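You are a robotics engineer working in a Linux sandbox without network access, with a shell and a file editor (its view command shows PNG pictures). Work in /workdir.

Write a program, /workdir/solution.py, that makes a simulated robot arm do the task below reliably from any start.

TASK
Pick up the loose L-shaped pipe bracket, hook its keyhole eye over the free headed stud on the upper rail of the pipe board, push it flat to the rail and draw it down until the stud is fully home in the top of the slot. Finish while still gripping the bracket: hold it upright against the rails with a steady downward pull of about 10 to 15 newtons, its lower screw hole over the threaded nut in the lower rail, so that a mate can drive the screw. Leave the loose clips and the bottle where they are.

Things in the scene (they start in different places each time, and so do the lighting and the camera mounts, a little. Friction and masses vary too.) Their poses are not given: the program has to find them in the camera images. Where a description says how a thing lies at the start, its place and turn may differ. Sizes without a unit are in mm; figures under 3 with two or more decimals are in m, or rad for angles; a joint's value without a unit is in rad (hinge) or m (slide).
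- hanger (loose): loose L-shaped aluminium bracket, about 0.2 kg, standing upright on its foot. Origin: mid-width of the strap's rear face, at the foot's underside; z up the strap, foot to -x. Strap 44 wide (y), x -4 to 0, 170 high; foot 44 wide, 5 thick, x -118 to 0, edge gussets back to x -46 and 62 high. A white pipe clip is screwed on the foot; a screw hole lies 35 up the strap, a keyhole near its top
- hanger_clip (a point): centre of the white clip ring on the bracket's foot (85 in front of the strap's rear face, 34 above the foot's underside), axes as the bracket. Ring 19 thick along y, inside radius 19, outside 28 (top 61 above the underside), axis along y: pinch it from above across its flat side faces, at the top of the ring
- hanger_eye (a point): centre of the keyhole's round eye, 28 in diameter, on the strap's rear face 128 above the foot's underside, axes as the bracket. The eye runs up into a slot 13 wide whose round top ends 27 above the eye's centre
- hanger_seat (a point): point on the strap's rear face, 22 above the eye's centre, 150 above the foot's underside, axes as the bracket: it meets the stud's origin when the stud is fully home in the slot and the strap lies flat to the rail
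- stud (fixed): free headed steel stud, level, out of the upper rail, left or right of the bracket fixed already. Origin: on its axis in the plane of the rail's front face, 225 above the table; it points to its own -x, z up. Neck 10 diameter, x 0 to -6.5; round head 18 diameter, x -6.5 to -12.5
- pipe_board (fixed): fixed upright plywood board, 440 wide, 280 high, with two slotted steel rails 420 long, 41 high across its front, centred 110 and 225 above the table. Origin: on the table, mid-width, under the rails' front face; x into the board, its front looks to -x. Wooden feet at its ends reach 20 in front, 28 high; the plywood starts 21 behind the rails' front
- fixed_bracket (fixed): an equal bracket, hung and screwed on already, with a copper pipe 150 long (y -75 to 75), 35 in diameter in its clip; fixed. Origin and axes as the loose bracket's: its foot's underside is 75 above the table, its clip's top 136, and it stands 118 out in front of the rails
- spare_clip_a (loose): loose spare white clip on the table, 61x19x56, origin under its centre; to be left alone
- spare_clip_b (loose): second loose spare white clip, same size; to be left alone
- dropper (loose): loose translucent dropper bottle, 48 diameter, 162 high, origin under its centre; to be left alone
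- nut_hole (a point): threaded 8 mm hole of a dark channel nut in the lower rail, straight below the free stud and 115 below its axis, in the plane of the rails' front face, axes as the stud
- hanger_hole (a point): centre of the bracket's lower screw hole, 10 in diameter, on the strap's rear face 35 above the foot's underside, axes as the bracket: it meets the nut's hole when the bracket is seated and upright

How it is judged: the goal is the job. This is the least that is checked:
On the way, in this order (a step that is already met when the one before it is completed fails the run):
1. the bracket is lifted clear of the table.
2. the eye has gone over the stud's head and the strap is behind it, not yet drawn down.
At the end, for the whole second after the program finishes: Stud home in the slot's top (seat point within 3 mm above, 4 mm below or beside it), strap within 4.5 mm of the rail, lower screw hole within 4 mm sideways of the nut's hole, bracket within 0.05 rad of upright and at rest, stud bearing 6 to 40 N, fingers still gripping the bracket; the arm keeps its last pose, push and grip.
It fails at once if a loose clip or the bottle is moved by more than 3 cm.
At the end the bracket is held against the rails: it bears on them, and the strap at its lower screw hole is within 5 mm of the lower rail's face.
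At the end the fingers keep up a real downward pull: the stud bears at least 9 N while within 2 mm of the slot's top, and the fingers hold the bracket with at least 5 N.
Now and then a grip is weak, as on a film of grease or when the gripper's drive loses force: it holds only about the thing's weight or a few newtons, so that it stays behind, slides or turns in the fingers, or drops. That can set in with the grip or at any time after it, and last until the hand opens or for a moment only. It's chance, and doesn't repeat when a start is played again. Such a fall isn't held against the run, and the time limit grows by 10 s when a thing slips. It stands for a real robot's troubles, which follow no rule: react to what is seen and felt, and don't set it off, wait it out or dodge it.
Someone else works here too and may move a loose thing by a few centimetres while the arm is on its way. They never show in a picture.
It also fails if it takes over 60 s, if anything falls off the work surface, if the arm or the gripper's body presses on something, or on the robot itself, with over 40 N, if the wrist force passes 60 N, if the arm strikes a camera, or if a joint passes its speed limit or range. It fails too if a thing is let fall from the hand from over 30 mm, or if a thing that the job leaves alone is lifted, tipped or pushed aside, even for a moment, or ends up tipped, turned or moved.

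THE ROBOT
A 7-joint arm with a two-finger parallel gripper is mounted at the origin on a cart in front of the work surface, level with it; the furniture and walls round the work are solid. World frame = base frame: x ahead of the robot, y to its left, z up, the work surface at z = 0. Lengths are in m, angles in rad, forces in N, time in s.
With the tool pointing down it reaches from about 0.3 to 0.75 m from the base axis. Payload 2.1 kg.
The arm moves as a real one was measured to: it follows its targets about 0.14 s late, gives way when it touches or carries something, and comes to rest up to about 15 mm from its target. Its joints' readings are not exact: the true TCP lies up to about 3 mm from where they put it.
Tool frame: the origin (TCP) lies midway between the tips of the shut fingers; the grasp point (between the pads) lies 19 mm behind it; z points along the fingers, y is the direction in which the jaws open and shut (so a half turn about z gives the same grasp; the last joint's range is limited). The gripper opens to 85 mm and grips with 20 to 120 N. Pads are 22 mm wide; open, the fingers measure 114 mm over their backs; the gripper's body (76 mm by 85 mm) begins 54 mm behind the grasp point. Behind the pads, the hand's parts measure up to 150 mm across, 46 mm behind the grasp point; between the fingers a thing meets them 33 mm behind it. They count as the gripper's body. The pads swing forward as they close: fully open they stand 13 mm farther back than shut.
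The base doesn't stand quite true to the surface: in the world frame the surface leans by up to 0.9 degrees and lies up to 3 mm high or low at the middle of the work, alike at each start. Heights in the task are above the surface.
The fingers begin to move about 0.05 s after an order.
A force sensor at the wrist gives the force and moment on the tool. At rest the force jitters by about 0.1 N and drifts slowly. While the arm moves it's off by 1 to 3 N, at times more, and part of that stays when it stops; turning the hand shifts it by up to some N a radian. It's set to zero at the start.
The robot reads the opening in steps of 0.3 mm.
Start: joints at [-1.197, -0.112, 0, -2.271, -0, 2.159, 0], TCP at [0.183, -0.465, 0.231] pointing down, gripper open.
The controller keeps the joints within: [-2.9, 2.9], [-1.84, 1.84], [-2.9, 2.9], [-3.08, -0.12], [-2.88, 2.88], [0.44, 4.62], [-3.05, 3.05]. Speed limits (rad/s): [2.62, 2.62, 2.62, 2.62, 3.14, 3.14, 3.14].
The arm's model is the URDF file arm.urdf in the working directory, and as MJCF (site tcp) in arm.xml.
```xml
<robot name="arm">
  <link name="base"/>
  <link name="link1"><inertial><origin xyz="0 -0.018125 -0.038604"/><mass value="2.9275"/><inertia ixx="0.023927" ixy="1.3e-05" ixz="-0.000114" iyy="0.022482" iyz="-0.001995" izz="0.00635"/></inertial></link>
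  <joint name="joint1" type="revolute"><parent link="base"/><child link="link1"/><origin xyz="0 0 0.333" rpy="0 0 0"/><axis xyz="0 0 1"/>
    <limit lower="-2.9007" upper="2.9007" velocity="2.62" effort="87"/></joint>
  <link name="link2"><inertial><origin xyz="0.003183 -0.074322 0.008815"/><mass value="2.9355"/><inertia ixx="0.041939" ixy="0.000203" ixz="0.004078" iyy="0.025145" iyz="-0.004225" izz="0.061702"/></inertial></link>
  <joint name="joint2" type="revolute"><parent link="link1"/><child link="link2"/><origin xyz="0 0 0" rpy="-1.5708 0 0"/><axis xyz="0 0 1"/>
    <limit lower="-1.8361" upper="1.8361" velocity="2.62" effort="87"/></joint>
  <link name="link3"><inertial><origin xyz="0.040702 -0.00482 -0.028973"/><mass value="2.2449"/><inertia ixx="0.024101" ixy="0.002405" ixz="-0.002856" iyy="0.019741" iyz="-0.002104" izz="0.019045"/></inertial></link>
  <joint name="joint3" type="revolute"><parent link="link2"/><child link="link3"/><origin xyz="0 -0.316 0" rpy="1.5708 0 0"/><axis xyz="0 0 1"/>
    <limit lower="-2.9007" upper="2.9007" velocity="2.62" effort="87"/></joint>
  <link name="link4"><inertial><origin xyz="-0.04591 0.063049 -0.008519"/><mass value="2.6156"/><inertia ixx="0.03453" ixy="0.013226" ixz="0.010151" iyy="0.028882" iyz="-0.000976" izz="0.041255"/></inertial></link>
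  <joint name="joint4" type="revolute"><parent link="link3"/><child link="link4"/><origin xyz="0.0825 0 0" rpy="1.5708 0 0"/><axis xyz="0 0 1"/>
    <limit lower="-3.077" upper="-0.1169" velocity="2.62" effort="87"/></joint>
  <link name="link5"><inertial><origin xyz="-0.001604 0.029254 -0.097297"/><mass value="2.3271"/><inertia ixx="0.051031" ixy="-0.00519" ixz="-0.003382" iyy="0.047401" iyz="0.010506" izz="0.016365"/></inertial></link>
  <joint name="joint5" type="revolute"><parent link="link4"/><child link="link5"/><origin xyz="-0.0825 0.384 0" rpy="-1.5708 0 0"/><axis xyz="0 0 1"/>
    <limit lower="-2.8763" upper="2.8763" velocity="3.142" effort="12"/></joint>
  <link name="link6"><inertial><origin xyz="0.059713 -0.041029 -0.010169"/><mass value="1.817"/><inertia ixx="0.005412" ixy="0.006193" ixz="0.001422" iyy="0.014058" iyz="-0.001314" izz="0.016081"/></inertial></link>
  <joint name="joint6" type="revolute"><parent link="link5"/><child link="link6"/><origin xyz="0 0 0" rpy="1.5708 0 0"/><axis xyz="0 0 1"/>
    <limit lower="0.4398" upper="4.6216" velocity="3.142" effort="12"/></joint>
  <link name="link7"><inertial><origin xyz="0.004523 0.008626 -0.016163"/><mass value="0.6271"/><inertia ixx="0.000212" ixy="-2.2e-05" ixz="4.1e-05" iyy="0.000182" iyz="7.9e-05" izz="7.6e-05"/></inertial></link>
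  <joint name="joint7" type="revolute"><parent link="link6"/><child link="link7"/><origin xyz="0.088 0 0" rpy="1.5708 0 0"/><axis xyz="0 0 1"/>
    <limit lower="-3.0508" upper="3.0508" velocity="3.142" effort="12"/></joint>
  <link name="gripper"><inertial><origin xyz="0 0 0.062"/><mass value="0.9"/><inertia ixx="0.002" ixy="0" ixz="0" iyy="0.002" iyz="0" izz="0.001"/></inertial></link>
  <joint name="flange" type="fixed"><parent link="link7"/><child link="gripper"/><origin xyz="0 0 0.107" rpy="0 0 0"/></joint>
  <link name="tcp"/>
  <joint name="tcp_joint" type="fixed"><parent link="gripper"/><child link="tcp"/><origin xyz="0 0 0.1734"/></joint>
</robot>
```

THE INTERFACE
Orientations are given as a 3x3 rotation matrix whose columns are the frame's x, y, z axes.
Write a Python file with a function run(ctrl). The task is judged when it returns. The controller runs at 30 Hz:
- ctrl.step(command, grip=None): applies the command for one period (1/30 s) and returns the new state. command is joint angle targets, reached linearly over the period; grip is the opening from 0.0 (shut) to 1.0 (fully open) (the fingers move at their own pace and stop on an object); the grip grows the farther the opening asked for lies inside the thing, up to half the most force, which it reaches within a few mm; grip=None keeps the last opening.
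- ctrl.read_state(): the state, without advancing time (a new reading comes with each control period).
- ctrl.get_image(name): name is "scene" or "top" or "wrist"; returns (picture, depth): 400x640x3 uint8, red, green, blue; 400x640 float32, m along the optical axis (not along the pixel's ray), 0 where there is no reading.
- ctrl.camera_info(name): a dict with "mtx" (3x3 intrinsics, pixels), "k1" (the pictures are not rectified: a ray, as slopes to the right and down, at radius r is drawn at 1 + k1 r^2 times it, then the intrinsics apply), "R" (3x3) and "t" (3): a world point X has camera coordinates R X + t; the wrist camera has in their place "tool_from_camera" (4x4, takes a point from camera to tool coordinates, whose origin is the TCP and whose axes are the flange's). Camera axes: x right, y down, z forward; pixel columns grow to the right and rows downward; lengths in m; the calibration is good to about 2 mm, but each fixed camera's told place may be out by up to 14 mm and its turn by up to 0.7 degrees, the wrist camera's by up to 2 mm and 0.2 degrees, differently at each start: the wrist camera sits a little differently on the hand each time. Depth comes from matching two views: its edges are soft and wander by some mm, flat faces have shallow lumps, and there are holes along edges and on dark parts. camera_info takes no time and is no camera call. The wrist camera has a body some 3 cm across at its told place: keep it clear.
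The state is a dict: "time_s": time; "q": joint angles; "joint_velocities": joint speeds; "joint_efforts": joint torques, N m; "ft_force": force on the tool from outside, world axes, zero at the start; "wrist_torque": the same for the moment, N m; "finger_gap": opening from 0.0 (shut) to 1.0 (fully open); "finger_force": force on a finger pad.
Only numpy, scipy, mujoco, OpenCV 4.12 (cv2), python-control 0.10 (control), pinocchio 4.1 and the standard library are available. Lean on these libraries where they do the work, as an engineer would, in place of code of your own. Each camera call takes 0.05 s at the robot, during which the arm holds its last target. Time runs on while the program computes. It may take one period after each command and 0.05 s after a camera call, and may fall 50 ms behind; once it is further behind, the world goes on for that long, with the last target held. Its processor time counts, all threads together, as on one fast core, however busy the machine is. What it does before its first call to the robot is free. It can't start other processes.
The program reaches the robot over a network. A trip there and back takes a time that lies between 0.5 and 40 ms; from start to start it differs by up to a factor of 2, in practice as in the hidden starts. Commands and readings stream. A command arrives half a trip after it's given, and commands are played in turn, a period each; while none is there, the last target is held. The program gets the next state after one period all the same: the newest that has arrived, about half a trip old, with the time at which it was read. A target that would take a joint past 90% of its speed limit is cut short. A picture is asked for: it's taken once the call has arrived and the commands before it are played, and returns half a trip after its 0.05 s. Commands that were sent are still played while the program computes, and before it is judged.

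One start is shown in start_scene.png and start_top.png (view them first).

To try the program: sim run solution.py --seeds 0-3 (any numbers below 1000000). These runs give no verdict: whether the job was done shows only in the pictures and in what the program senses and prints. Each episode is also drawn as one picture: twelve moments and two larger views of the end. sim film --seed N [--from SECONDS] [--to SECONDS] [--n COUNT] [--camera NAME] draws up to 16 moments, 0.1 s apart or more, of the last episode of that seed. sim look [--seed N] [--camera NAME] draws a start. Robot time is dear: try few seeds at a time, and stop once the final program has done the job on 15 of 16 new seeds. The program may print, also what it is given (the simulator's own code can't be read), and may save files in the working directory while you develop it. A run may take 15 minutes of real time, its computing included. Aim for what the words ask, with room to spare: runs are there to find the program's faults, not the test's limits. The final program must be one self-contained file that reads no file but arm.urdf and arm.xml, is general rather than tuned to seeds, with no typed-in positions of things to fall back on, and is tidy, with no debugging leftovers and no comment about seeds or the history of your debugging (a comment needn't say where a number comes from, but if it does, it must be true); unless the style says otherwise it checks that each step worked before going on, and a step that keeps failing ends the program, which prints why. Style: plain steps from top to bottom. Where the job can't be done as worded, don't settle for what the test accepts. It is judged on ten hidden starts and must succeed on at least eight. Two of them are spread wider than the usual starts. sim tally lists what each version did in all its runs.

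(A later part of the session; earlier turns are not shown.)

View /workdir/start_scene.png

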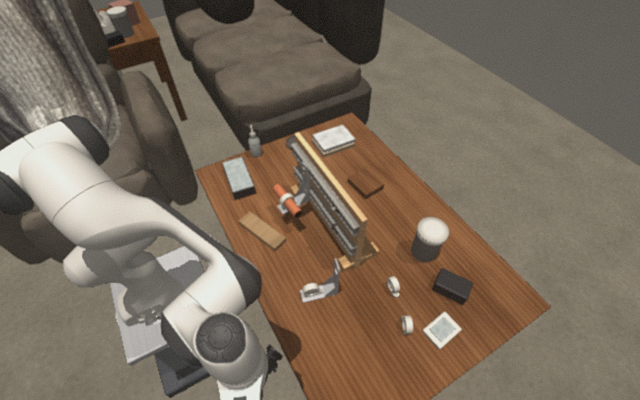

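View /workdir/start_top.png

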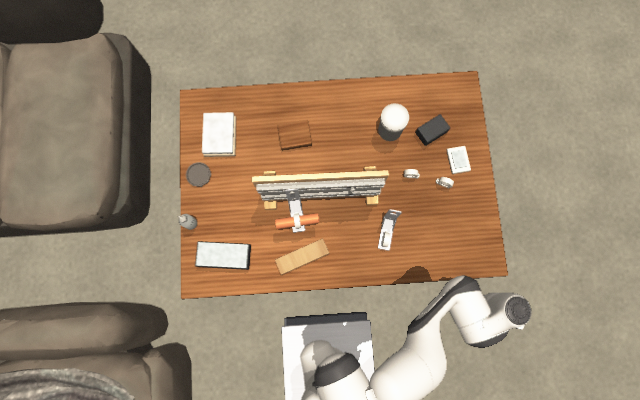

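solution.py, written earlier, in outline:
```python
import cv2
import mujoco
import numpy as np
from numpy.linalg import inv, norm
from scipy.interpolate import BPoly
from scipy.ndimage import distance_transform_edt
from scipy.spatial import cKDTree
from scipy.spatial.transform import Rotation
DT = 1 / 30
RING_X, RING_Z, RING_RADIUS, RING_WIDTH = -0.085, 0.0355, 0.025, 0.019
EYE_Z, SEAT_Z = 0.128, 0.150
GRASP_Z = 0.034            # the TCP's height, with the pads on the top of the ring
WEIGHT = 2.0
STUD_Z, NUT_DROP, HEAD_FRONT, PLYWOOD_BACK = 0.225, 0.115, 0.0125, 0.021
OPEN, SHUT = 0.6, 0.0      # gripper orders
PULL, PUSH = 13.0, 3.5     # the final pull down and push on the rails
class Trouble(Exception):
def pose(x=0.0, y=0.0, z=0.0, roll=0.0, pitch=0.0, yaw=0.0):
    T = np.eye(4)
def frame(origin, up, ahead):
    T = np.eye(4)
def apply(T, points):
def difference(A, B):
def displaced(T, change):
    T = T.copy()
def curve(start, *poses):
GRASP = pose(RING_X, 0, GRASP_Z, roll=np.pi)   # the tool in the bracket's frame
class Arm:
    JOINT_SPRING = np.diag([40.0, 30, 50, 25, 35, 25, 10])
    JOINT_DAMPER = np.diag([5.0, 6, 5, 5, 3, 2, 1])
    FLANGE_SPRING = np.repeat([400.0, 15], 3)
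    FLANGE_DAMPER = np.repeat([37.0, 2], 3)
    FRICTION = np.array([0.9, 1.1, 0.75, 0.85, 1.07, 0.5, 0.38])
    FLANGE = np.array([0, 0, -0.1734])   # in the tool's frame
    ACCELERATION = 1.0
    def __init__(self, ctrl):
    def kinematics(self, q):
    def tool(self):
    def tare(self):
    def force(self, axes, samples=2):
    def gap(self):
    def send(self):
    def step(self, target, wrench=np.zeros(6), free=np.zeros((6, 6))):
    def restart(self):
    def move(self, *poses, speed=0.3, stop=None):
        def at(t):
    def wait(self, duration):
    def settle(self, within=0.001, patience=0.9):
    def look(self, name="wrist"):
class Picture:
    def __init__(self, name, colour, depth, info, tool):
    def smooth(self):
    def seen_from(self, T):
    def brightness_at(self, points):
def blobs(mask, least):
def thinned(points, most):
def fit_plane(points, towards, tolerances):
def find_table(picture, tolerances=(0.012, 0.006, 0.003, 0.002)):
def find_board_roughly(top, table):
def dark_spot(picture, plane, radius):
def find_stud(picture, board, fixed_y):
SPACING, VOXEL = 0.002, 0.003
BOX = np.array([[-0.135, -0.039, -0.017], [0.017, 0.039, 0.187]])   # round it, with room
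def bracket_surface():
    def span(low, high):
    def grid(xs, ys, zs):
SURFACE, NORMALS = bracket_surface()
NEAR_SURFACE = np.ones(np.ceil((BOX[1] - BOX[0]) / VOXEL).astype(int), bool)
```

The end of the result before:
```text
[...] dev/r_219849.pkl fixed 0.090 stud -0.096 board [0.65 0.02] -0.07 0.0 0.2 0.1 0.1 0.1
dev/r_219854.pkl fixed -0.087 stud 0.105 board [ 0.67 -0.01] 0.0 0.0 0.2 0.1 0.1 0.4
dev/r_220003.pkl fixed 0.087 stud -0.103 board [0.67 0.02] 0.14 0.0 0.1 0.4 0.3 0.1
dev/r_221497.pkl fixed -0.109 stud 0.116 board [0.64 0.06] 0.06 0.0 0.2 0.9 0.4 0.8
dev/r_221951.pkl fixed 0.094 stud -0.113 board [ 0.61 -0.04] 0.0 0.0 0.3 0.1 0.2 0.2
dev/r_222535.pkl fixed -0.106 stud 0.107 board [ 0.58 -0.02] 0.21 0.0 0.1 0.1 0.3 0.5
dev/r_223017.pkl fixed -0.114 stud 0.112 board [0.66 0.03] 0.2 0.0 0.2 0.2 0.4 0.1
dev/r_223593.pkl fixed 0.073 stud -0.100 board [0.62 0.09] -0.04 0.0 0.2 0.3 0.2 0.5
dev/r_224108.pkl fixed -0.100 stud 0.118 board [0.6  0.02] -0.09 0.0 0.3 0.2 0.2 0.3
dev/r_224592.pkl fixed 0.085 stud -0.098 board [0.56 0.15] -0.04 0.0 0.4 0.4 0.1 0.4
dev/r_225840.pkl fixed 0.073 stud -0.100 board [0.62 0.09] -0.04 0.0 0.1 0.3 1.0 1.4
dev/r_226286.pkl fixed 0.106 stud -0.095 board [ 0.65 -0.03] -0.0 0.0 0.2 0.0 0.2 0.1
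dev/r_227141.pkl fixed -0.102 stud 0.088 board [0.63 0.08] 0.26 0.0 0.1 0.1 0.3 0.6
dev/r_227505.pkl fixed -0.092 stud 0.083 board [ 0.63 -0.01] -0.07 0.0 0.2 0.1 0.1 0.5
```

```bash
cd /workdir; cat > dev/t4.py <<'E'
import pickle,glob,sys;sys.path[:0]=['.','dev']
from solution import *
for f in sorted(glob.glob('dev/r_*.pkl')):
    p=pickle.load(open(f,'rb'))[1][0];top=Picture('top',p['im'],p['dep'],p['info'],None);t=find_table(top,(.02,.012,.008,.008));b,fy=find_board_roughly(top,t);g=bracket_candidates(top,t,b,fy)
    x,y,z=top.seen_from(g[0]);print(len(g),(top.valid&(np.hypot(x,y)<.04)&(z>.07)).sum(),(inv(b)@g[0])[:2,3].round(2),end=' | ')
E
python3 dev/t4.py; echo; sim run solution.py --seeds 100-105
```

```text
2 58 [-0.23 -0.35] | 2 27 [-0.07 -0.32] | 1 33 [-0.11 -0.28] | 1 67 [-0.13 -0.25] | 2 75 [-0.19 -0.29] | 1 54 [-0.11 -0.33] | 3 40 [-0.08 -0.27] | 1 75 [-0.13 -0.24] | 1 53 [-0.16 -0.25] | 1 79 [-0.06 -0.35] | 2 62 [-0.07 -0.38] | 2 66 [-0.03 -0.45] | 1 79 [-0.06 -0.35] | 2 48 [-0.11 -0.23] | 1 66 [-0.19 -0.34] | 1 64 [-0.06 -0.34] | 
seed 100: ran (34.64 s, 0.5 s of it while the program computed)
  peaks (forces smoothed over 0.04 s; joint_speed as a share of its limit): {'wrist_N': 13.92, 'joint_speed': 0.44}
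  printed:
    starting over: the grip failed on the way
    seat 1.9 mm off the rail, 0.1 aside, -1.3 up; roll -0.002, pitch -0.013 rad; pull 12.9 N, push 3.7 N
    done: the bracket is home on the stud and held for the screw
seed 101: ran (41.15 s, 1.08 s of it while the program computed)
  peaks (forces smoothed over 0.04 s; joint_speed as a share of its limit): {'wrist_N': 12.62, 'joint_speed': 0.41}
  printed:
    starting over: the bracket slipped in the fingers
    starting over: the fingers did not get a firm hold of the ring
    seat 2.0 mm off the rail, 0.2 aside, -0.3 up; roll 0.001, pitch -0.016 rad; pull 12.6 N, push 3.4 N
    done: the bracket is home on the stud and held for the screw
seed 102: ran (22.39 s, 0.39 s of it while the program computed)
  peaks (forces smoothed over 0.04 s; joint_speed as a share of its limit): {'wrist_N': 13.5, 'joint_speed': 0.46}; upsets: ['hanger was moved 26 mm at 7.5 s']
  printed:
    seat 2.3 mm off the rail, 0.1 aside, -0.7 up; roll 0.002, pitch -0.015 rad; pull 12.5 N, push 3.4 N
    done: the bracket is home on the stud and held for the screw
seed 103: ran (26.91 s, 0.56 s of it while the program computed)
  peaks (forces smoothed over 0.04 s; joint_speed as a share of its limit): {'wrist_N': 13.31, 'joint_speed': 0.38}; upsets: ['hanger was moved 18 mm at 10.1 s']
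  printed:
    seat 1.8 mm off the rail, -0.0 aside, -1.0 up; roll 0.002, pitch -0.011 rad; pull 12.7 N, push 3.6 N
    done: the bracket is home on the stud and held for the screw
seed 104: ran (26.39 s, 0.51 s of it while the program computed)
  peaks (forces smoothed over 0.04 s; joint_speed as a share of its limit): {'wrist_N': 12.23, 'joint_speed': 0.42}
  printed:
    seat 2.2 mm off the rail, 0.6 aside, -0.6 up; roll -0.002, pitch -0.013 rad; pull 12.5 N, push 3.0 N
    done: the bracket is home on the stud and held for the screw
seed 105: ran (24.24 s, 0.25 s of it while the program computed)
  peaks (forces smoothed over 0.04 s; joint_speed as a share of its limit): {'wrist_N': 13.09, 'joint_speed': 0.43}; upsets: ['hanger was moved 29 mm at 8.1 s']
  printed:
    seat 1.8 mm off the rail, 0.1 aside, -0.5 up; roll 0.001, pitch -0.015 rad; pull 12.6 N, push 3.4 N
    done: the bracket is home on the stud and held for the screw
seed 100 drawn, picture: /workdir/pics/film_25_100.png
seed 101 drawn, picture: /workdir/pics/film_25_101.png
seed 102 drawn, picture: /workdir/pics/film_25_102.png
seed 103 drawn, picture: /workdir/pics/film_25_103.png
seed 104 drawn, picture: /workdir/pics/film_25_104.png
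seed 105 drawn, picture: /workdir/pics/film_25_105.png
6 run
```

View /workdir/pics/film_25_101.png

```bash
cd /workdir; sim film --seed 101 --from 10 --to 26 --n 16 --camera wrist; sim film --seed 100 --from 10 --to 22 --n 16 --camera wrist
```

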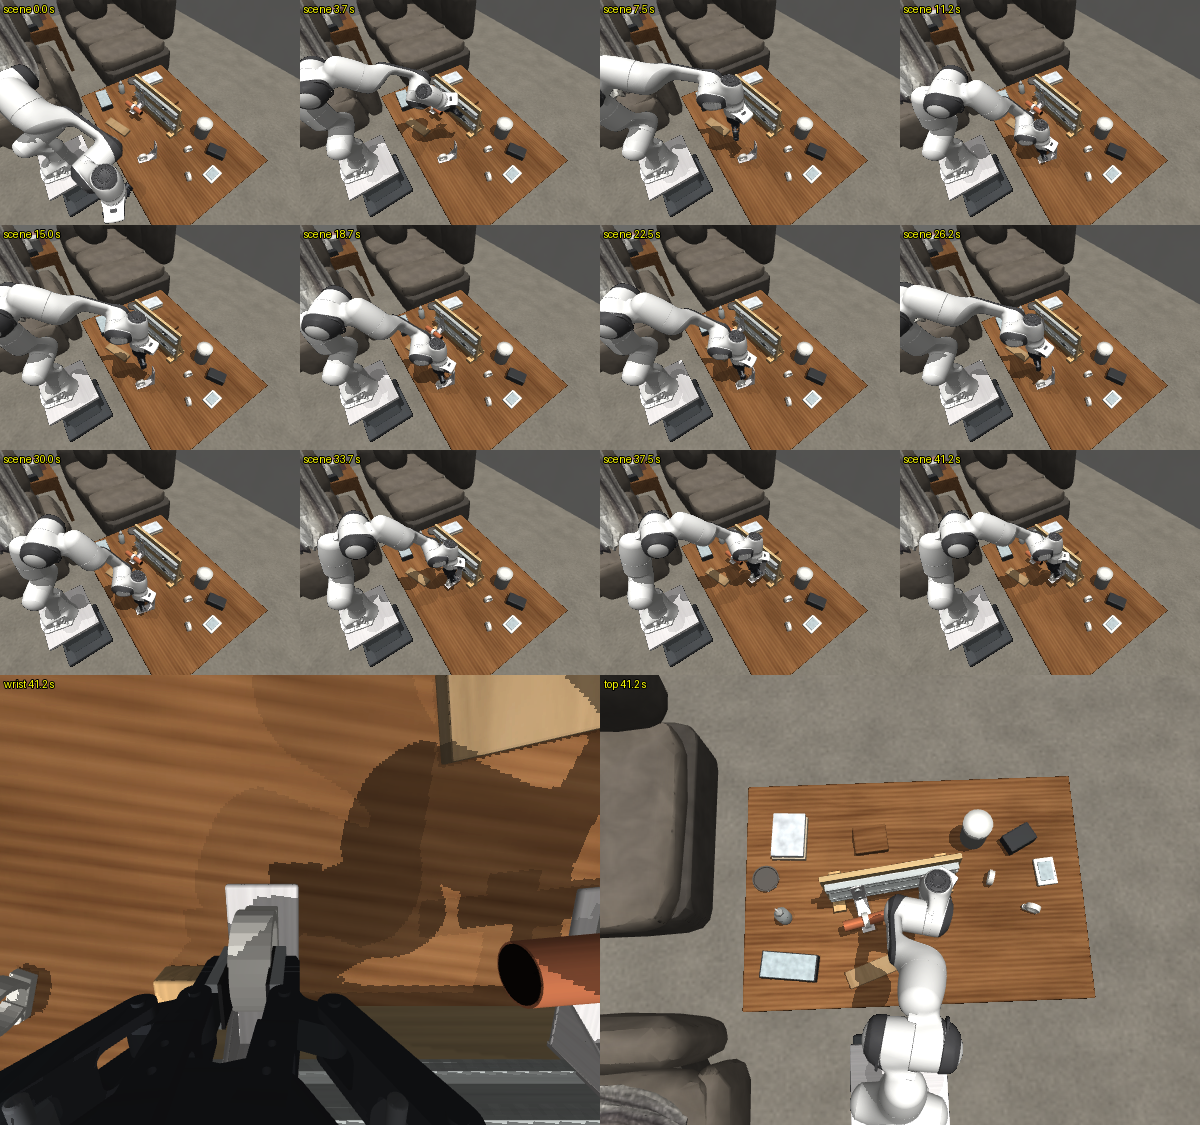

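```text
picture: /workdir/pics/part_2_101.png
picture: /workdir/pics/part_3_100.png
```

View /workdir/pics/part_2_101.png

View /workdir/pics/part_3_100.png

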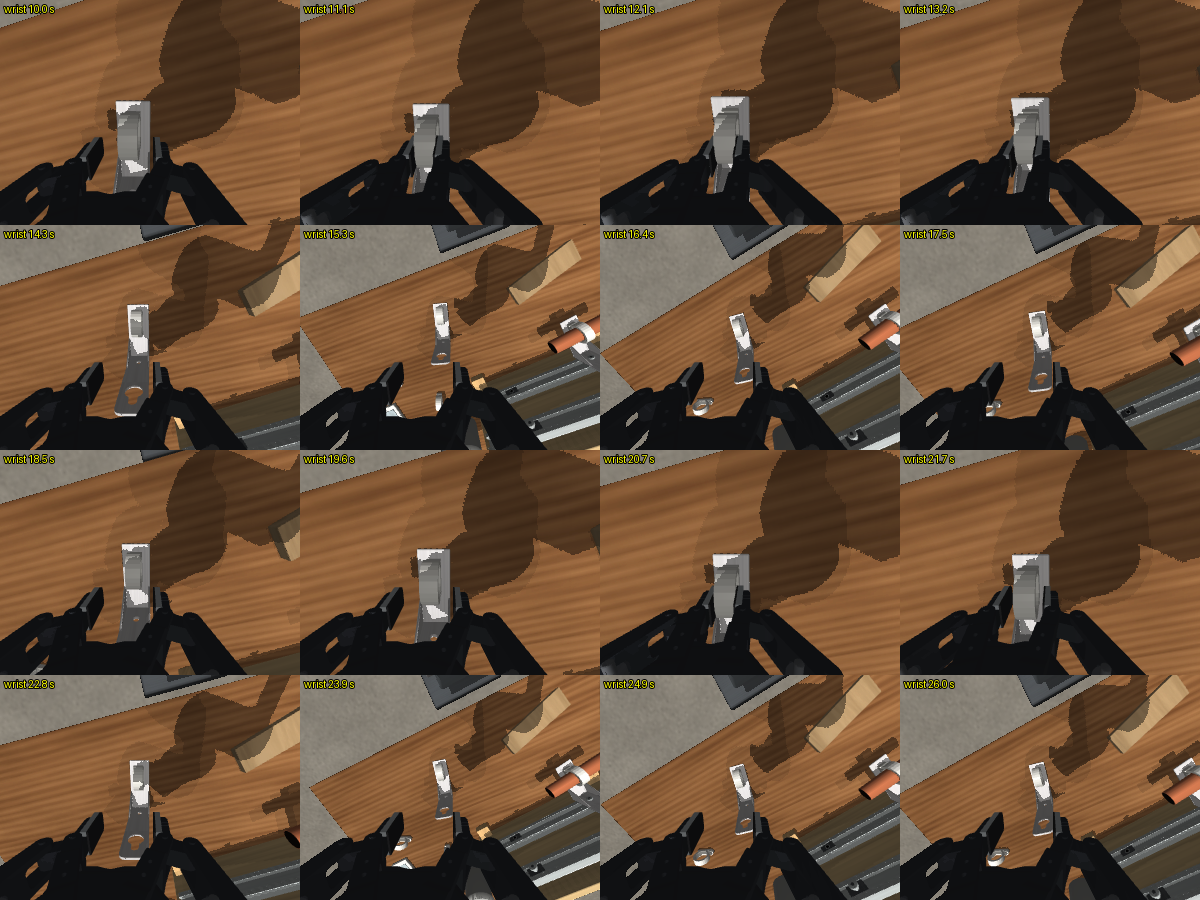

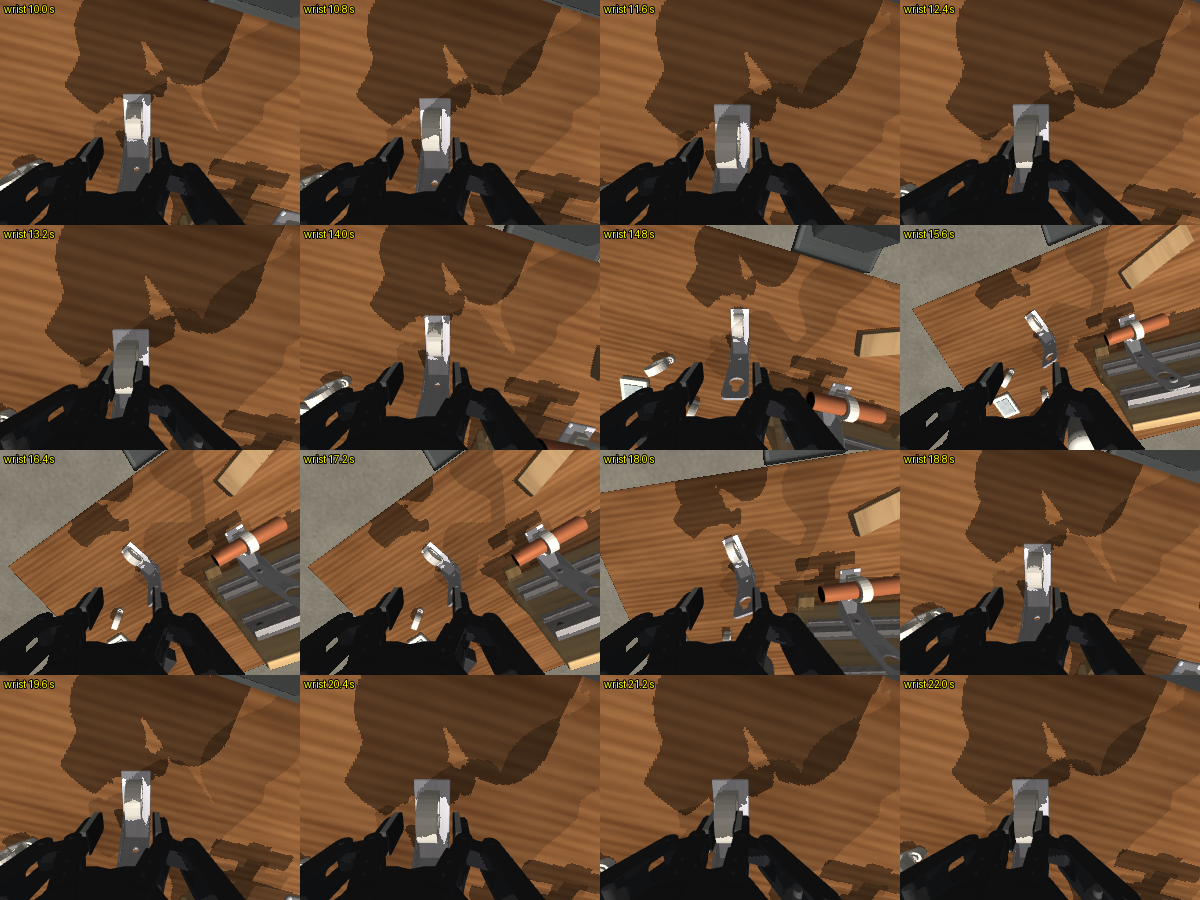

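```bash
cd /workdir; sim run solution.py --seeds 106-110 | grep -v drawn; sim run solution.py --seeds 111-115 | grep -v drawn
```

```text
seed 106: ran (25.84 s, 0.57 s of it while the program computed)
  peaks (forces smoothed over 0.04 s; joint_speed as a share of its limit): {'wrist_N': 12.96, 'joint_speed': 0.43}
  printed:
    seat 2.3 mm off the rail, 0.1 aside, 0.2 up; roll -0.001, pitch -0.014 rad; pull 12.6 N, push 3.4 N
    done: the bracket is home on the stud and held for the screw
seed 107: ran (23.08 s, 0.53 s of it while the program computed)
  peaks (forces smoothed over 0.04 s; joint_speed as a share of its limit): {'wrist_N': 13.08, 'joint_speed': 0.38}
  printed:
    seat 2.0 mm off the rail, -0.2 aside, -1.1 up; roll 0.002, pitch -0.012 rad; pull 12.8 N, push 3.8 N
    done: the bracket is home on the stud and held for the screw
seed 108: ran (23.29 s, 0.58 s of it while the program computed)
  peaks (forces smoothed over 0.04 s; joint_speed as a share of its limit): {'wrist_N': 13.43, 'joint_speed': 0.44}; upsets: ['hanger was moved 27 mm at 7.8 s']
  printed:
    seat 2.1 mm off the rail, 0.1 aside, -1.9 up; roll 0.002, pitch -0.014 rad; pull 12.7 N, push 3.7 N
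    done: the bracket is home on the stud and held for the screw
seed 109: ran (26.27 s, 0.46 s of it while the program computed)
  peaks (forces smoothed over 0.04 s; joint_speed as a share of its limit): {'wrist_N': 12.55, 'joint_speed': 0.41}
  printed:
    seat 1.7 mm off the rail, 0.6 aside, -0.4 up; roll -0.001, pitch -0.009 rad; pull 12.6 N, push 3.1 N
    done: the bracket is home on the stud and held for the screw
seed 110: ran (35.13 s, 0.7 s of it while the program computed)
  peaks (forces smoothed over 0.04 s; joint_speed as a share of its limit): {'wrist_N': 14.02, 'joint_speed': 0.41}
  printed:
    starting over: the bracket slipped in the fingers
    seat 2.1 mm off the rail, -0.4 aside, -0.8 up; roll -0.000, pitch -0.014 rad; pull 13.0 N, push 3.9 N
    done: the bracket is home on the stud and held for the screw
5 run
seed 111: ran (43.94 s, 1.37 s of it while the program computed)
  peaks (forces smoothed over 0.04 s; joint_speed as a share of its limit): {'wrist_N': 13.88, 'joint_speed': 0.41}
  printed:
    starting over: the bracket slipped in the fingers
    starting over: the grip failed on the way
    seat 2.0 mm off the rail, -0.4 aside, -0.8 up; roll -0.000, pitch -0.012 rad; pull 12.7 N, push 3.2 N
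    done: the bracket is home on the stud and held for the screw
seed 112: ran (25.82 s, 0.47 s of it while the program computed)
  peaks (forces smoothed over 0.04 s; joint_speed as a share of its limit): {'wrist_N': 13.0, 'joint_speed': 0.38}
  printed:
    seat 1.8 mm off the rail, 0.6 aside, 0.0 up; roll -0.002, pitch -0.015 rad; pull 12.7 N, push 3.3 N
    done: the bracket is home on the stud and held for the screw
seed 113: ran (24.64 s, 0.61 s of it while the program computed)
  peaks (forces smoothed over 0.04 s; joint_speed as a share of its limit): {'wrist_N': 13.14, 'joint_speed': 0.46}
  printed:
    seat 2.1 mm off the rail, 0.1 aside, 0.1 up; roll 0.001, pitch -0.013 rad; pull 12.7 N, push 3.3 N
    done: the bracket is home on the stud and held for the screw
seed 114: ran (24.85 s, 0.54 s of it while the program computed)
  peaks (forces smoothed over 0.04 s; joint_speed as a share of its limit): {'wrist_N': 13.52, 'joint_speed': 0.41}
  printed:
    seat 2.4 mm off the rail, -0.0 aside, -1.0 up; roll 0.001, pitch -0.015 rad; pull 12.9 N, push 3.5 N
    done: the bracket is home on the stud and held for the screw
seed 115: ran (30.29 s, 0.53 s of it while the program computed)
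  peaks (forces smoothed over 0.04 s; joint_speed as a share of its limit): {'wrist_N': 13.51, 'joint_speed': 0.45}
  printed:
    starting over: the fingers did not get a firm hold of the ring
    seat 2.0 mm off the rail, -0.3 aside, -0.7 up; roll 0.002, pitch -0.013 rad; pull 13.0 N, push 3.9 N
    done: the bracket is home on the stud and held for the screw
5 run
```

```bash
cd /workdir; python3 -c "
import cv2,glob,numpy as np
o=[]
for s in range(100,116):
    im=cv2.imread(sorted(glob.glob(f'pics/film_*_{s}.png'))[-1]);a=cv2.resize(im[775:1125,100:450],(240,240));b=cv2.resize(im[760:1030,720:1110],(260,240));t=np.hstack([a,b]);cv2.putText(t,str(s),(4,18),0,.6,(0,255,255),2);o.append(t)
cv2.imwrite('m.png',np.vstack([np.hstack(o[i:i+4]) for i in range(0,16,4)]))"; sim tally | tail -30; grep -n -i "dbg\|seed" solution.py
```

View /workdir/m.png

```text
versions 1-4: 8 runs
version 5, dev/inj_6.py: 1 runs, on seeds 6; peak wrist force 13 N, highest fall 0 mm, largest shift of a thing to be left alone 0 mm
version 6, dev/inj_7.py: 1 runs, on seeds 7; peak wrist force 13 N, highest fall 0 mm, largest shift of a thing to be left alone 0 mm
version 7, dev/inj_8.py: 1 runs, on seeds 8; peak wrist force 14 N, highest fall 65 mm, largest shift of a thing to be left alone 0 mm
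version 8, dev/inj_9.py: 1 runs, on seeds 9; peak wrist force 13 N, highest fall 66 mm, largest shift of a thing to be left alone 0 mm
version 9, dev/inj_10.py: 1 runs, on seeds 10; peak wrist force 23 N, highest fall 38 mm, largest shift of a thing to be left alone 0 mm
version 10, dev/inj_11.py: 1 runs, on seeds 11; peak wrist force 13 N, highest fall 0 mm, largest shift of a thing to be left alone 0 mm
version 11, dev/inj_12.py: 1 runs, on seeds 12; peak wrist force 12 N, highest fall 0 mm, largest shift of a thing to be left alone 0 mm
version 12, dev/inj_10.py: 1 runs, on seeds 10; peak wrist force 14 N, highest fall 0 mm, largest shift of a thing to be left alone 0 mm
version 13, dev/inj_13.py: 1 runs, on seeds 13; peak wrist force 13 N, highest fall 0 mm, largest shift of a thing to be left alone 0 mm
version 14, dev/off_14.py: 1 runs, on seeds 14; peak wrist force 14 N, highest fall 0 mm, largest shift of a thing to be left alone 0 mm
version 15, dev/off_15.py: 1 runs, on seeds 15; peak wrist force 13 N, highest fall 0 mm, largest shift of a thing to be left alone 0 mm
version 16, solution.py as it stands: 16 runs, on seeds 100-115; peak wrist force 14 N, highest fall 0 mm, largest shift of a thing to be left alone 0 mm
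```

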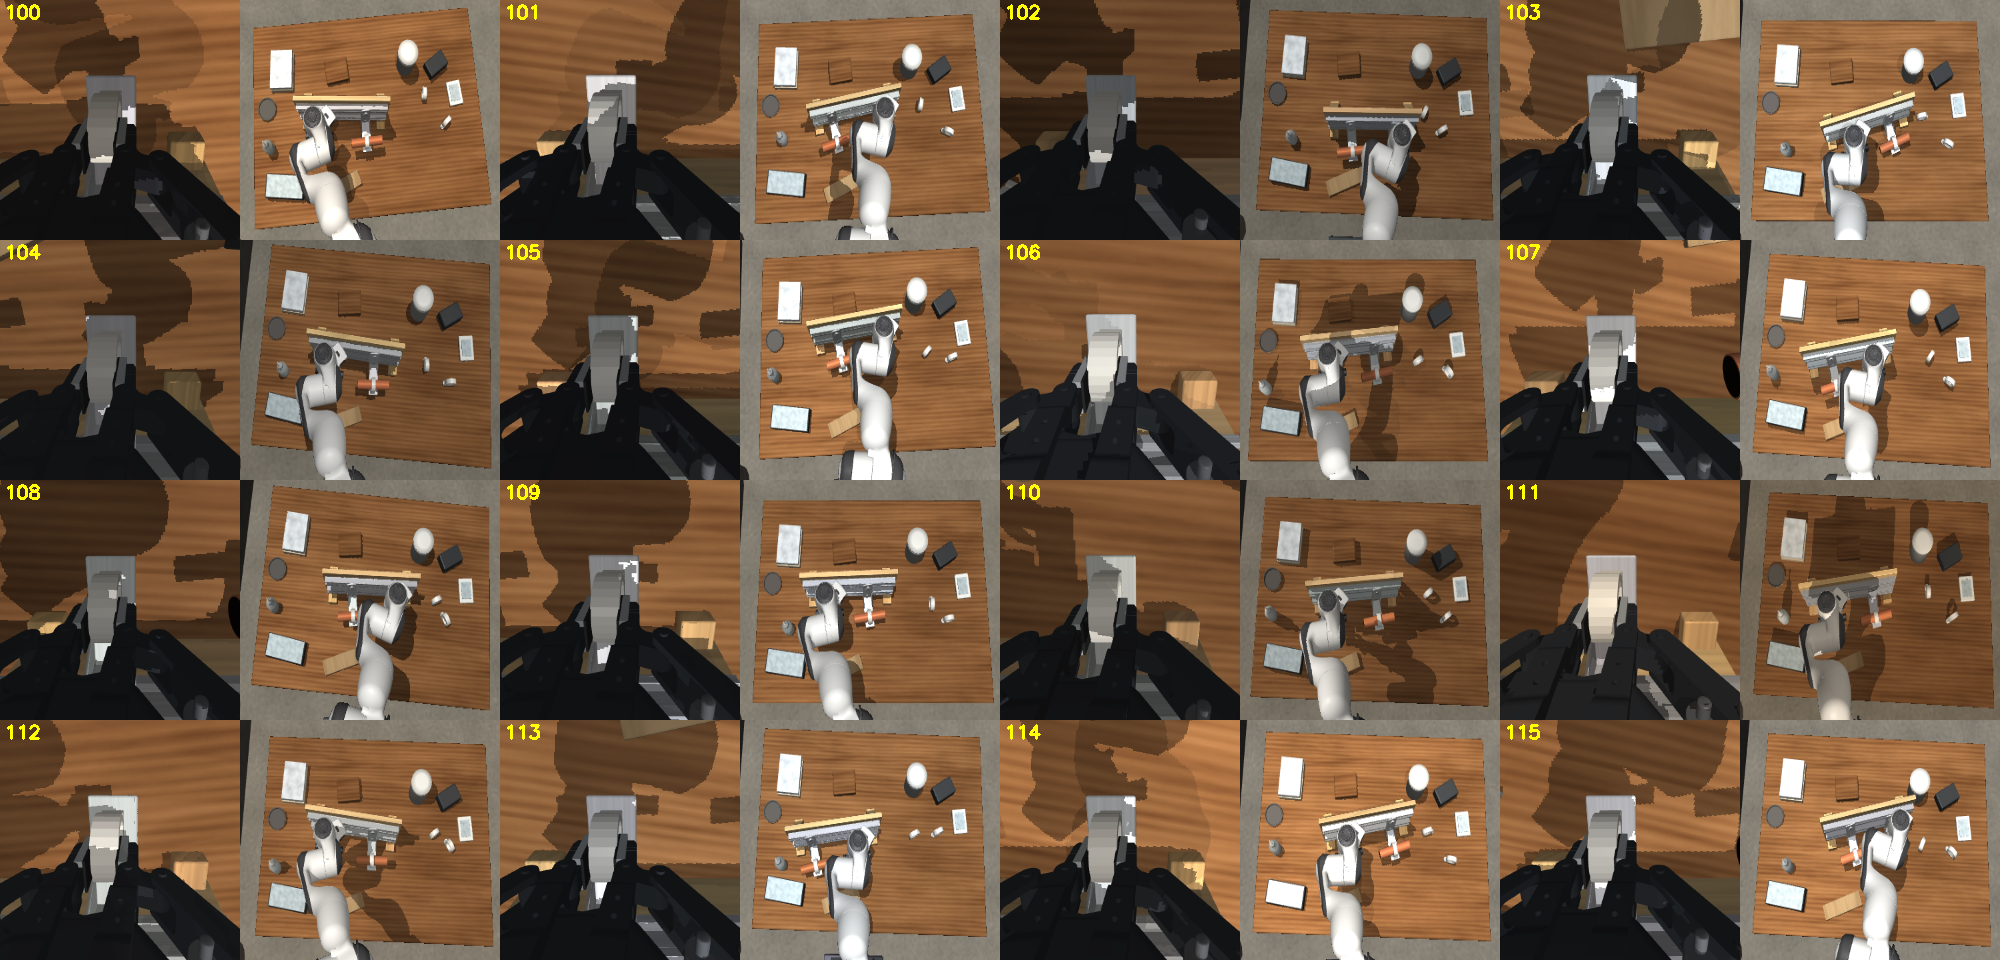

